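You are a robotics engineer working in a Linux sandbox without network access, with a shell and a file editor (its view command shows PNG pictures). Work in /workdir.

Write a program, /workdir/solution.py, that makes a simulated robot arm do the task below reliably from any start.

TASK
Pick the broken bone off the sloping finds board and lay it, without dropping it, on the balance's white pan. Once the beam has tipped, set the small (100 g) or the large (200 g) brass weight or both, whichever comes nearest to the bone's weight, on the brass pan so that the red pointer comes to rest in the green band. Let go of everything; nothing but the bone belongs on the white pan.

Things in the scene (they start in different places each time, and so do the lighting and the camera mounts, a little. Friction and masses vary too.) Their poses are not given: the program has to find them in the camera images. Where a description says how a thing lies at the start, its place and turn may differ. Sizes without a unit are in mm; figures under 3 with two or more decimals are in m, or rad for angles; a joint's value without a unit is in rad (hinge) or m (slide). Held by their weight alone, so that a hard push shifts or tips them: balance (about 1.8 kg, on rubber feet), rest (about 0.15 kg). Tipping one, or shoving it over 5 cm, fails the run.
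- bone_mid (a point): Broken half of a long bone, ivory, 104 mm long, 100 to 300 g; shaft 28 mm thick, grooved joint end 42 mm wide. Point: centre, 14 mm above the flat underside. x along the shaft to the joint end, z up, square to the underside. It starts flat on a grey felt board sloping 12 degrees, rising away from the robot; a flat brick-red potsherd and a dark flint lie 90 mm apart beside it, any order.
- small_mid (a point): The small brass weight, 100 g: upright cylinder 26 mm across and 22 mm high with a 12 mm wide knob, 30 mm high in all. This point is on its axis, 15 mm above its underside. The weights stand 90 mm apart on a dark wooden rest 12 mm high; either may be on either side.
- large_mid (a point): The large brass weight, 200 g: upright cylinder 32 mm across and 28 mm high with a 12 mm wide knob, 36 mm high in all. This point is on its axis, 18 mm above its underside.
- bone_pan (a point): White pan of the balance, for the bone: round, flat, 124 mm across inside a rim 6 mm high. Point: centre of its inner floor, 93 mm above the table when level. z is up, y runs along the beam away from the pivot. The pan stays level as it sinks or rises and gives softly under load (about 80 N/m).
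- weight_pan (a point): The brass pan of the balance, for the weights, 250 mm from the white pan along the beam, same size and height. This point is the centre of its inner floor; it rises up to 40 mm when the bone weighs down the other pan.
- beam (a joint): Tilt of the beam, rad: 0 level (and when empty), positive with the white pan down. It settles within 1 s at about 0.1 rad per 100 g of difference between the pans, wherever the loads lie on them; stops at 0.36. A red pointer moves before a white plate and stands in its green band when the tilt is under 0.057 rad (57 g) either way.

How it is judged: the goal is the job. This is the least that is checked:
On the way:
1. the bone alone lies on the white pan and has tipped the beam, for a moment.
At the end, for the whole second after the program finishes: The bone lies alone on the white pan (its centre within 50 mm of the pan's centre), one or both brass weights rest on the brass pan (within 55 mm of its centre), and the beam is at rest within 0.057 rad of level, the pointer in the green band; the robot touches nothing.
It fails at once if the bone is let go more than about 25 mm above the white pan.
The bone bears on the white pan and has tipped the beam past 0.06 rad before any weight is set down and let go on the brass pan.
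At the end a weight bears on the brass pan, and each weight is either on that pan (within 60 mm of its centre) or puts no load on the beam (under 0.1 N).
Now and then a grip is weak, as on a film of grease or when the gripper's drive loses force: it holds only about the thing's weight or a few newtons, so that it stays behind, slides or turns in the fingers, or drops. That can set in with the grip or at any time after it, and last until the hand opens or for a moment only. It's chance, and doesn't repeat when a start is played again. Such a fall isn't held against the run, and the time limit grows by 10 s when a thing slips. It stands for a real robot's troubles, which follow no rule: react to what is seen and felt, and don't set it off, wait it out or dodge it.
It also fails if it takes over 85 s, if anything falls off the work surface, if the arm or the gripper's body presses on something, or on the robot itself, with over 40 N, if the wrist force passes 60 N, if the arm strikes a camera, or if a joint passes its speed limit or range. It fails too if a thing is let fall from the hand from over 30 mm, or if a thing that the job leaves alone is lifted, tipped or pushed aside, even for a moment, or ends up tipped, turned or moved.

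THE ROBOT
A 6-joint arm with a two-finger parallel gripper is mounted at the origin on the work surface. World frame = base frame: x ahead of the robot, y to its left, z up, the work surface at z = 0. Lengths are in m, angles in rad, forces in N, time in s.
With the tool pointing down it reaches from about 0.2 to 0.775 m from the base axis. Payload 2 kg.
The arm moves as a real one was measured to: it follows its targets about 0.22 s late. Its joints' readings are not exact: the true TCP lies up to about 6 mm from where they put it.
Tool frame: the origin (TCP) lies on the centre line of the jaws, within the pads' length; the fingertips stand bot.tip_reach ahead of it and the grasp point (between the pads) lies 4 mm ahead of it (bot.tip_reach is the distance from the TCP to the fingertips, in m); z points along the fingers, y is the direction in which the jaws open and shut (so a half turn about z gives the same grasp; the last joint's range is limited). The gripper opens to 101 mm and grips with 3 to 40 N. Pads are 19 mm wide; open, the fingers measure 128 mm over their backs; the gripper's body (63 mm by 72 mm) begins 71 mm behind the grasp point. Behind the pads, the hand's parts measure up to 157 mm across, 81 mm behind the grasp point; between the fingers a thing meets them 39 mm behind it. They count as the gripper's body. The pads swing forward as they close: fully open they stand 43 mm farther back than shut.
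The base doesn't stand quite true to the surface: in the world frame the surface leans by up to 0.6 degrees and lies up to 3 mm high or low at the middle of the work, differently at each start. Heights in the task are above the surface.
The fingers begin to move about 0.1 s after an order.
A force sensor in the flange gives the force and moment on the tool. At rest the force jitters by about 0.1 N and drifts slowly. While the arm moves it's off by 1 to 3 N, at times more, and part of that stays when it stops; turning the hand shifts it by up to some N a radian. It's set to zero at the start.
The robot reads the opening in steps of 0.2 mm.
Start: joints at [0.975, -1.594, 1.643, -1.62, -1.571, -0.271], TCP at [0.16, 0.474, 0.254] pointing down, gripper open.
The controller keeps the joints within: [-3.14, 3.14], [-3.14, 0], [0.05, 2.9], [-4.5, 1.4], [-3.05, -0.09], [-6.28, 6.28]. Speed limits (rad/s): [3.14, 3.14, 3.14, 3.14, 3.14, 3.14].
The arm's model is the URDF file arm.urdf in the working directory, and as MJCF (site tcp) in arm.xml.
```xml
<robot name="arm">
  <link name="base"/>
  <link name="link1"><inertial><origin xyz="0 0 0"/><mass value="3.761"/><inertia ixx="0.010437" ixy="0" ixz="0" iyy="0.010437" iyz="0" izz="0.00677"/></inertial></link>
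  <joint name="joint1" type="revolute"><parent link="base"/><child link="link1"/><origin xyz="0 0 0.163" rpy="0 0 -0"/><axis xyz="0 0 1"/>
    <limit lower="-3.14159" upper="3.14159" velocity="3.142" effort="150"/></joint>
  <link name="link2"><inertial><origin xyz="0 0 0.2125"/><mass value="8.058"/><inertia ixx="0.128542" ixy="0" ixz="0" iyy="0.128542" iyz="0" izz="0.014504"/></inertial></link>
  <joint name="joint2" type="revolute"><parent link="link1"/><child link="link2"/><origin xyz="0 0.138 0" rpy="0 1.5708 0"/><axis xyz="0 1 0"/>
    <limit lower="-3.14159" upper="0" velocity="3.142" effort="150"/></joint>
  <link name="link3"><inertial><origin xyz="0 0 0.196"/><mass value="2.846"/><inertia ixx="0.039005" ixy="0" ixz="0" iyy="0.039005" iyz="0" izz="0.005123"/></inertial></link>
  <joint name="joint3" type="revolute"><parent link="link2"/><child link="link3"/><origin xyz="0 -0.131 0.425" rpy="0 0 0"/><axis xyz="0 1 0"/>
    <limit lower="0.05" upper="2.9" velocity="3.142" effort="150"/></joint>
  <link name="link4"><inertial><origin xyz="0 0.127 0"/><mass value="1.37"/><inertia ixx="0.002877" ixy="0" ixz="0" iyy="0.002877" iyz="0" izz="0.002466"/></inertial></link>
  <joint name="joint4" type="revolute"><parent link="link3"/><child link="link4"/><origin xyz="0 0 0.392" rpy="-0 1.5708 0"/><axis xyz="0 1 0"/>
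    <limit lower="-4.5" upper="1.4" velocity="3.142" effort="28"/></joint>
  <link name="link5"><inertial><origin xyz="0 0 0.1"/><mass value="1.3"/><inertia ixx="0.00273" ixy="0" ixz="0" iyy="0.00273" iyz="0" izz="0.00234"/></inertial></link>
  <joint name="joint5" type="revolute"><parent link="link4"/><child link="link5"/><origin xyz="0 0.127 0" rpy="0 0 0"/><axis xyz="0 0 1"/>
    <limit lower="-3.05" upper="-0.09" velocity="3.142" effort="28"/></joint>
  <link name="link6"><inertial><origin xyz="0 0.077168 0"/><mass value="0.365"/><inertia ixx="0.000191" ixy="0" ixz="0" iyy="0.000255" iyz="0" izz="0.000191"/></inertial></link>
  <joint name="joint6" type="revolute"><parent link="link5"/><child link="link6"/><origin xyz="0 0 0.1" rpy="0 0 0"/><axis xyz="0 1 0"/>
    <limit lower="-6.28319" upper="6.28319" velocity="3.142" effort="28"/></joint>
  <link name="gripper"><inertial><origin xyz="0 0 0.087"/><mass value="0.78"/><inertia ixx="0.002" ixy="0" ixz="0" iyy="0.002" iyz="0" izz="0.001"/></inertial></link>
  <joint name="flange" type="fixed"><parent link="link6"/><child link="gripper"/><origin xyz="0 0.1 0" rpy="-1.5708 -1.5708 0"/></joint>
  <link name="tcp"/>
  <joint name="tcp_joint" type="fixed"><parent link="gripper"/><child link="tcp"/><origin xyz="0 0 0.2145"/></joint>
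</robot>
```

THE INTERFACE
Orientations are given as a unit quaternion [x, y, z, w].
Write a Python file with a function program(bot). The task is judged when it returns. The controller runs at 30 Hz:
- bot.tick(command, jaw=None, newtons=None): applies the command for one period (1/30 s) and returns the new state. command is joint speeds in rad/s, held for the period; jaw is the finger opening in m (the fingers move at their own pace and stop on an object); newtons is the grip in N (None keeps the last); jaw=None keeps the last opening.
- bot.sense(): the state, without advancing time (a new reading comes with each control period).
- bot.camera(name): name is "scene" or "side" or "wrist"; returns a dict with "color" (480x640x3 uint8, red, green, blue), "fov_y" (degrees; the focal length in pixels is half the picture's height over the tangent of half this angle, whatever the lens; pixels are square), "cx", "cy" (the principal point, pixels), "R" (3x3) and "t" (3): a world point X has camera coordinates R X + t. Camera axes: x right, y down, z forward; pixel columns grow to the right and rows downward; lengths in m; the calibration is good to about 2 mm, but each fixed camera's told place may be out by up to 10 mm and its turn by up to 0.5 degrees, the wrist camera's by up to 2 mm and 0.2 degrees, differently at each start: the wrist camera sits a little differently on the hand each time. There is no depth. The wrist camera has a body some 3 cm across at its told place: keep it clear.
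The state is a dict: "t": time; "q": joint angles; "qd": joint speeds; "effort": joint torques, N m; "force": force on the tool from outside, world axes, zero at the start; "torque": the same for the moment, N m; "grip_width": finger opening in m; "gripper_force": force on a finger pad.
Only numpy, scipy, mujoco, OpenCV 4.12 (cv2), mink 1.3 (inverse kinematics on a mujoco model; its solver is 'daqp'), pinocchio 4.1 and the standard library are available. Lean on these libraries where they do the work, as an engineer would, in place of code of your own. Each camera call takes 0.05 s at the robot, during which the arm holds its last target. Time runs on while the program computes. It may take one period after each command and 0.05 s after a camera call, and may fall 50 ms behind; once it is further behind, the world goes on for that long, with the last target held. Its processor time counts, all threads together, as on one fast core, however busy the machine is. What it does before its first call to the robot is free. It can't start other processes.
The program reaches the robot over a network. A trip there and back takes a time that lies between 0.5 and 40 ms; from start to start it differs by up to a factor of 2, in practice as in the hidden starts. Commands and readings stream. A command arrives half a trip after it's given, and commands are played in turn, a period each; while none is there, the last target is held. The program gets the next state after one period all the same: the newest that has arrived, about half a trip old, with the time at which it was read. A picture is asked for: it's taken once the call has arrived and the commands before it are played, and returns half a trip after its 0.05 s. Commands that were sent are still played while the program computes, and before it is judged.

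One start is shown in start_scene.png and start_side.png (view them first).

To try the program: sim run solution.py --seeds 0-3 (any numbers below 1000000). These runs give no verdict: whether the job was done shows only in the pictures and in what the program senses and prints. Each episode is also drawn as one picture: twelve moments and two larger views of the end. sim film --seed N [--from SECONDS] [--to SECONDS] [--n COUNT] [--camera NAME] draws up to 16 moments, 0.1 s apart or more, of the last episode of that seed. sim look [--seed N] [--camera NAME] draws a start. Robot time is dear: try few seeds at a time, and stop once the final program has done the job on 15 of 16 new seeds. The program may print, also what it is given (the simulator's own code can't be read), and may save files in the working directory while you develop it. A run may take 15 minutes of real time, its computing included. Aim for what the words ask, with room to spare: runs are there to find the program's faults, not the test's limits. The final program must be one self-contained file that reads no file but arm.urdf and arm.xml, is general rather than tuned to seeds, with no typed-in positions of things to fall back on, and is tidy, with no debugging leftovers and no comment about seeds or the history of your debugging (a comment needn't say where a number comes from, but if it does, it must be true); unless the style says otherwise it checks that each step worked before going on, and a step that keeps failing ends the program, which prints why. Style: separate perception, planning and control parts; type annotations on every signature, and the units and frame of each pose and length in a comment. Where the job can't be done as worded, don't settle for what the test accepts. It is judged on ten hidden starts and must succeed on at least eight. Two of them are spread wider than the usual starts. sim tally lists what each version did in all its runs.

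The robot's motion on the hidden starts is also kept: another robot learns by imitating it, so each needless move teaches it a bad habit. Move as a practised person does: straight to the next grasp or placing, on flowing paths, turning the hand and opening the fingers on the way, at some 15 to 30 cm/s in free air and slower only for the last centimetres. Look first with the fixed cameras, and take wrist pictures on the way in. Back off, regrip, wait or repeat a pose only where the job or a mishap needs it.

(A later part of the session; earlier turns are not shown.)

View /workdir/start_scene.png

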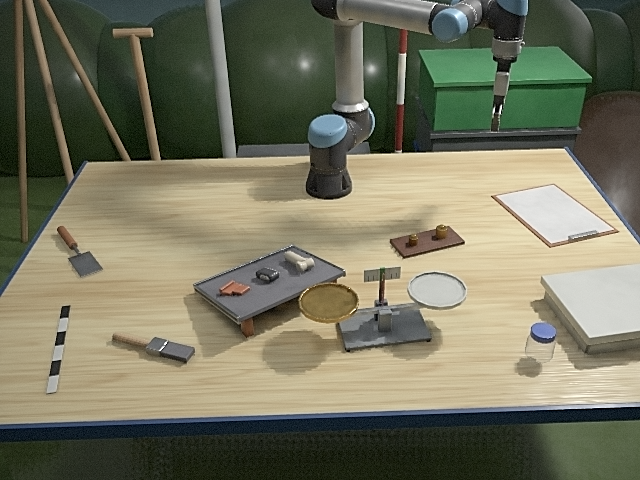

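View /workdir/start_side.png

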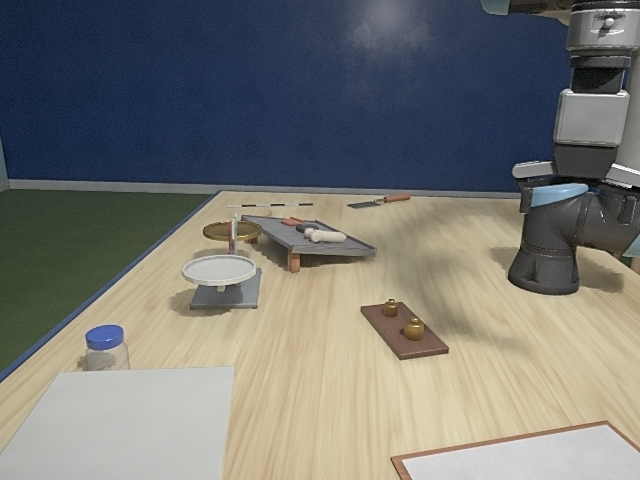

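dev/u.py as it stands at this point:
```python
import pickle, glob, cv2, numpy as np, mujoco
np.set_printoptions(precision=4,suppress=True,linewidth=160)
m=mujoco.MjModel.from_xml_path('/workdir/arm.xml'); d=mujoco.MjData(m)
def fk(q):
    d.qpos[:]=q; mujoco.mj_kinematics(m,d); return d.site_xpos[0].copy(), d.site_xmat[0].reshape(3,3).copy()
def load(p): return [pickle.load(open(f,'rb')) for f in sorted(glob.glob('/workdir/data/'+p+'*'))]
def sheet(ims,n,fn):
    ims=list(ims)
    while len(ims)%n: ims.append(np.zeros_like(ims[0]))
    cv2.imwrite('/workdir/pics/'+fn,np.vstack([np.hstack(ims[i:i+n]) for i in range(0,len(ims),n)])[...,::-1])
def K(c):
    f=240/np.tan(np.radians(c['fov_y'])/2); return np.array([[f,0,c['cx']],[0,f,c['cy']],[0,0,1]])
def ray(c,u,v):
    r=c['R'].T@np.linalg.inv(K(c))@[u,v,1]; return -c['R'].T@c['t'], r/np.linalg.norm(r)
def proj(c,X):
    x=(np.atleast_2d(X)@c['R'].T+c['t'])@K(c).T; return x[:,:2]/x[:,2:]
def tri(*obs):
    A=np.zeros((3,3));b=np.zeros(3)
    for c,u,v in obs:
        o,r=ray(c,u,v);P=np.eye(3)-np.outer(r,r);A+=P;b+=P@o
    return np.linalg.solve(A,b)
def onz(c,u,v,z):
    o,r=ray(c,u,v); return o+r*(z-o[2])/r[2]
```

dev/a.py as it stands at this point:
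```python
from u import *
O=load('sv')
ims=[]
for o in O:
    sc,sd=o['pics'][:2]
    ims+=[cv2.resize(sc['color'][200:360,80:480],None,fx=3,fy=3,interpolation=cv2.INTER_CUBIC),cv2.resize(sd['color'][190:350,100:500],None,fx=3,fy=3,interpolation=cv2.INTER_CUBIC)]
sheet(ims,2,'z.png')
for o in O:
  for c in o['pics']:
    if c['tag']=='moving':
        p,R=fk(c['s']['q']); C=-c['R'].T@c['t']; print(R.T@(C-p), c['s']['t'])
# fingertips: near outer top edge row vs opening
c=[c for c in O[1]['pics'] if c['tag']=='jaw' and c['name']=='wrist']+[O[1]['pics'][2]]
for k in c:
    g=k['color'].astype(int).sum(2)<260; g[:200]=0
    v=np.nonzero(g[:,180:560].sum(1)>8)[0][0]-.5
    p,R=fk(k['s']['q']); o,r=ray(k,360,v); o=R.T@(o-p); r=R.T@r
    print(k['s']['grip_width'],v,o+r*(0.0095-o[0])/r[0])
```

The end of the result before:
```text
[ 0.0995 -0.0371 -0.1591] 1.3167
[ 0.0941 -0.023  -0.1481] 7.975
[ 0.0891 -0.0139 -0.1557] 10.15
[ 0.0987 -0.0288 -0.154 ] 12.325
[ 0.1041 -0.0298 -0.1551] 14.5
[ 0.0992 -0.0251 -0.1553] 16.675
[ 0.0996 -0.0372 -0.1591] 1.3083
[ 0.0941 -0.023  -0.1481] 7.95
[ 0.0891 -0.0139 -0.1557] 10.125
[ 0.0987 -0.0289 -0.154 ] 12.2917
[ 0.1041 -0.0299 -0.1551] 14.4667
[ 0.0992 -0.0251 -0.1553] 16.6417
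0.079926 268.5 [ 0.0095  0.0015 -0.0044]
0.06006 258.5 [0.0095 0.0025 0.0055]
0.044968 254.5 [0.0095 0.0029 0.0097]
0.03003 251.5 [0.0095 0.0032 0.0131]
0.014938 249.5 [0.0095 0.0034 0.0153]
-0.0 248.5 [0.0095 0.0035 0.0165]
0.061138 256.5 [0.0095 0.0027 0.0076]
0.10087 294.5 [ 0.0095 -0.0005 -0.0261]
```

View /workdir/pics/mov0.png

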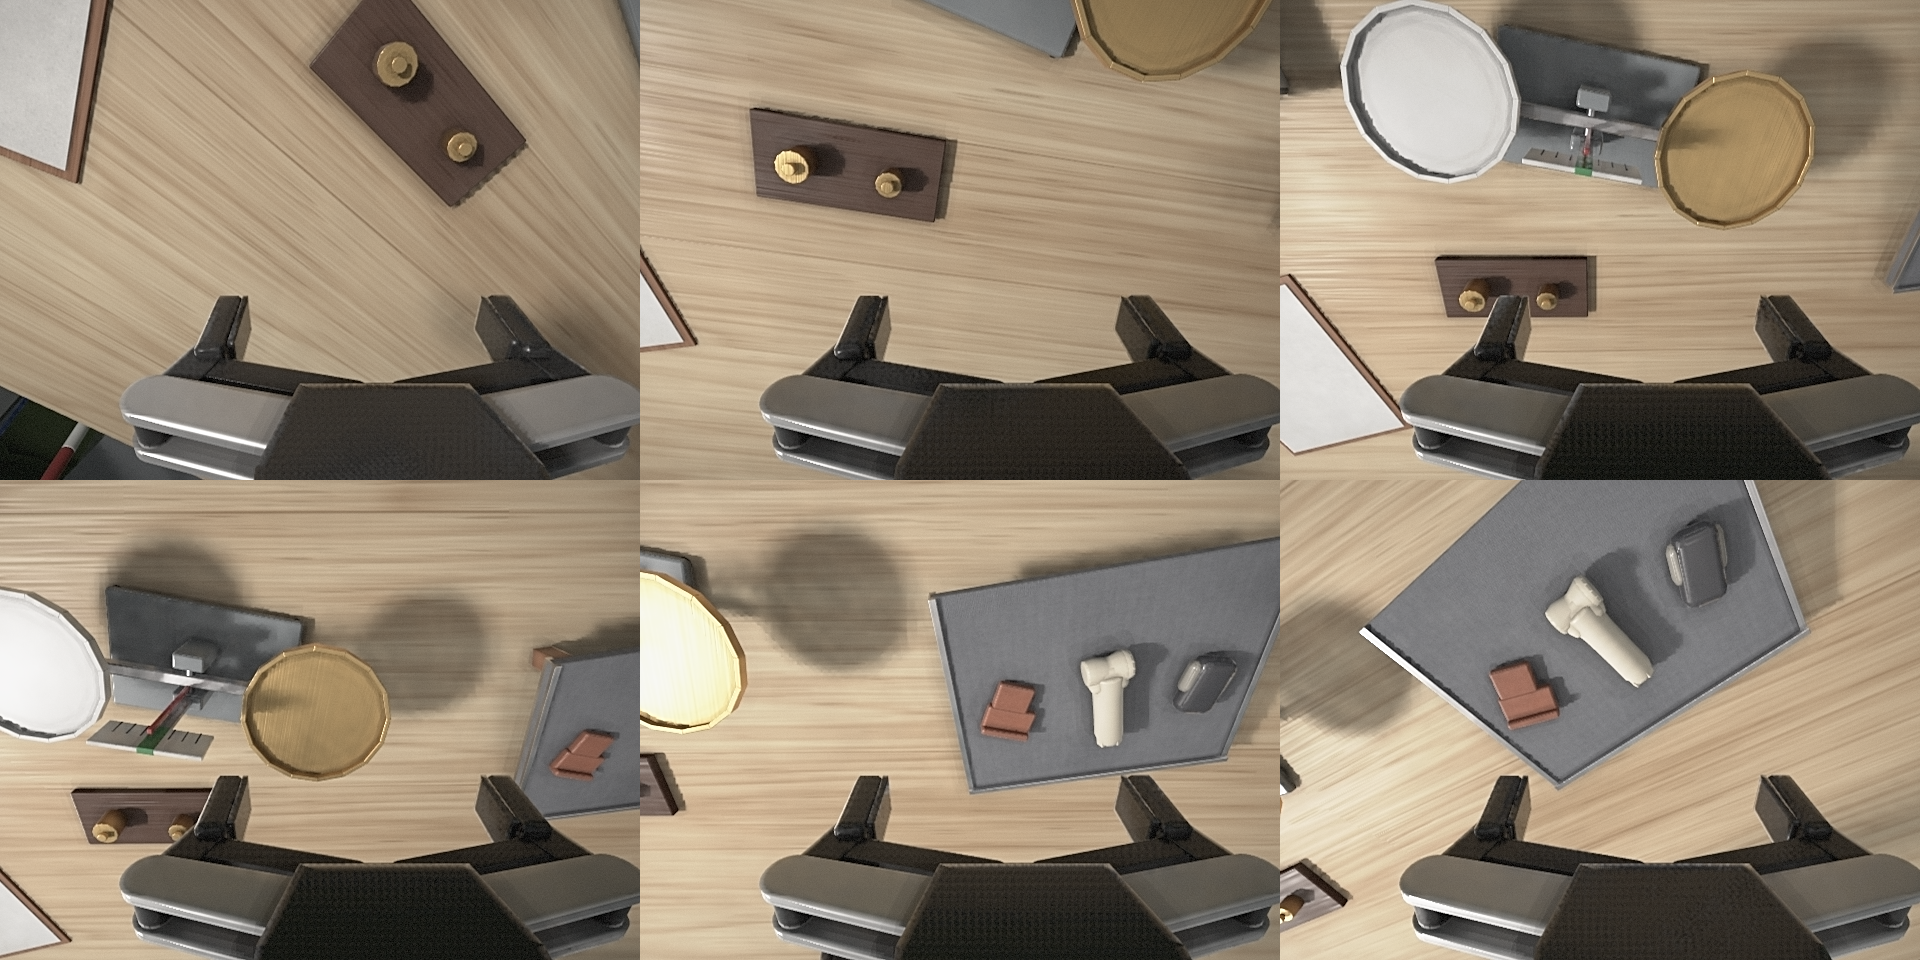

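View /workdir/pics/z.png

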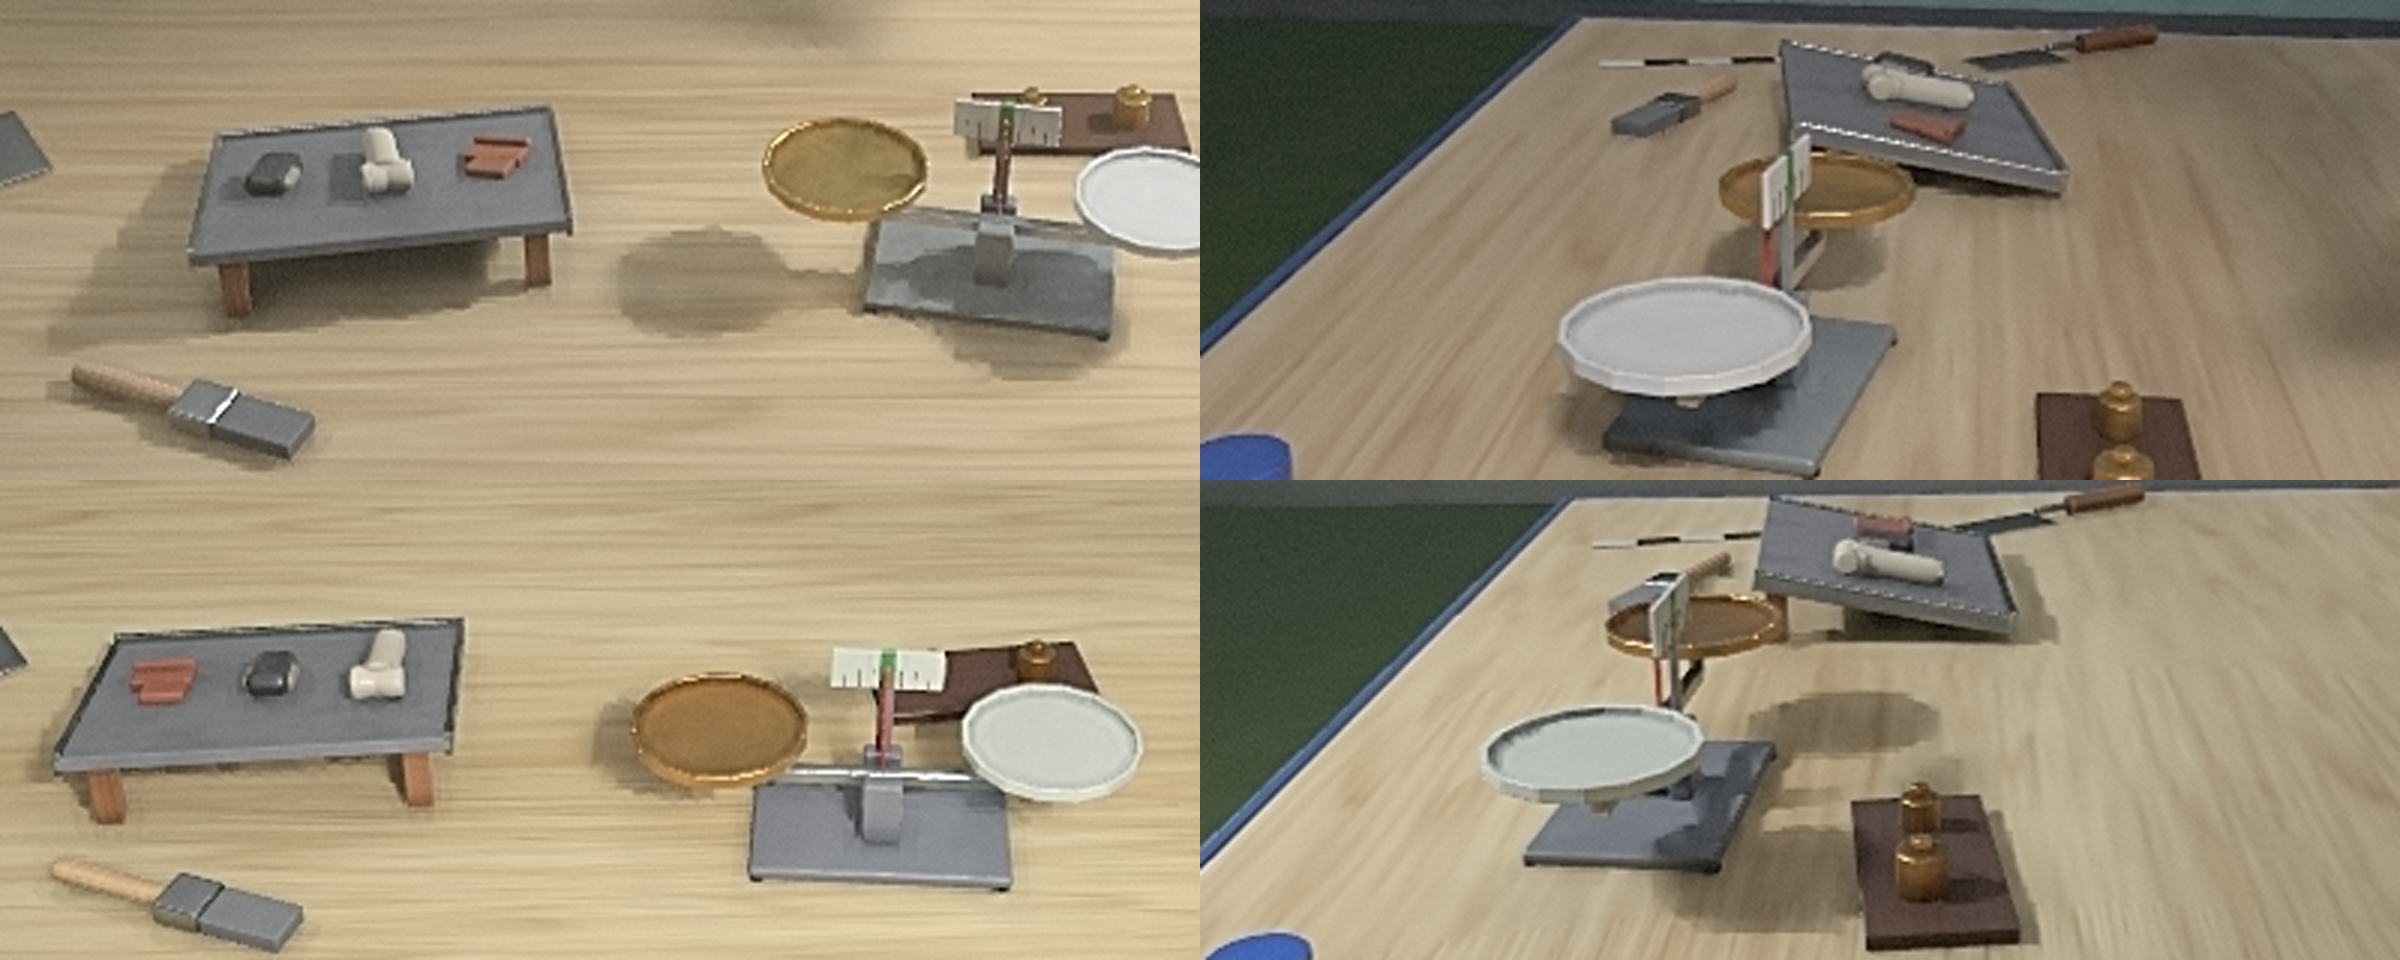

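```bash
cd /workdir; sed -i '/print/d;/for n in ("scene","side","wrist"):$/d' dev/cap.py; cat dev/cap.py; sim run dev/cap.py --seeds 2-17 | tail -2; cat > dev/a.py <<'E'
from u import *
O=load('sv')
S=[c for c in O[0]['pics'] if c['tag']=='still']; M=[c for c in O[0]['pics'] if c['tag']=='moving']
print('board',tri((S[4],156,65),(S[5],65,230),(M[4],291,115),(M[5],81,151)), tri((S[4],246,289),(S[5],301,321),(M[4],331,312),(M[5],279,308)),tri((S[4],515,252),(S[5],497,86),(M[4],587,279),(M[5],529,148)))
print('rest',[tri((S[0],*a),(S[1],*b),(M[0],*c)) for a,b,c in [((123,118),(133,238),(310,67)),((342,202),(282,238),(451,206)),((387,103),(280,169),(525,141))]])
print('knobs',tri((S[0],182,86),(S[1],154,215),(M[0],398,65)),tri((S[0],305,144),(S[1],236,218),(M[0],461,147)))
print('plate',tri((S[2],275,264),(M[2],242,163),(M[3],87,262)),tri((S[2],386,277),(M[2],361,182),(M[3],205,278),(S[3],85,277)))
C=load('cap')
sheet([c['scene']['color'][170:390,60:540] for c in C],4,'sc.png')
sheet([c['side']['color'][170:410,100:520] for c in C],4,'sd.png')
sheet([cv2.resize(c['wrist']['color'],None,fx=.5,fy=.5) for c in C],6,'wr.png')
im=S[4]['color'][100:260,300:420]; 
sheet([cv2.resize(x,None,fx=5,fy=5,interpolation=cv2.INTER_CUBIC) for x in (im,S[5]['color'][80:240,200:360][:,:150],S[2]['color'][140:300,260:410])][1:]+[cv2.resize(S[4]['color'][100:260,290:440],None,fx=5,fy=5,interpolation=cv2.INTER_CUBIC)],3,'z.png')
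E
python dev/a.py
```

View /workdir/pics/sc.png

View /workdir/pics/sd.png

View /workdir/pics/z.png

```text
import pickle, time, numpy as np
def program(bot):
    d={n:bot.camera(n) for n in ("scene","side","wrist")}
    d['s']=bot.sense(); d['tip']=bot.tip_reach
    pickle.dump(d,open('/workdir/data/cap_%d.pkl'%int(time.time()*1000),'wb'))
  peaks (forces smoothed over 0.04 s; joint_speed as a share of its limit): {'wrist_N': 0.02, 'joint_speed': 0.0}
16 run
board [ 0.5995 -0.1389  0.0804] [ 0.3665 -0.1752  0.03  ] [ 0.4167 -0.4699  0.0326]
rest [array([0.3186, 0.4063, 0.0163]), array([0.3192, 0.2171, 0.0145]), array([0.4078, 0.2161, 0.0114])]
knobs [0.3654 0.3568 0.0506] [0.3591 0.2667 0.0409]
plate [0.5668 0.2517 0.1642] [0.5519 0.1684 0.1603]
```

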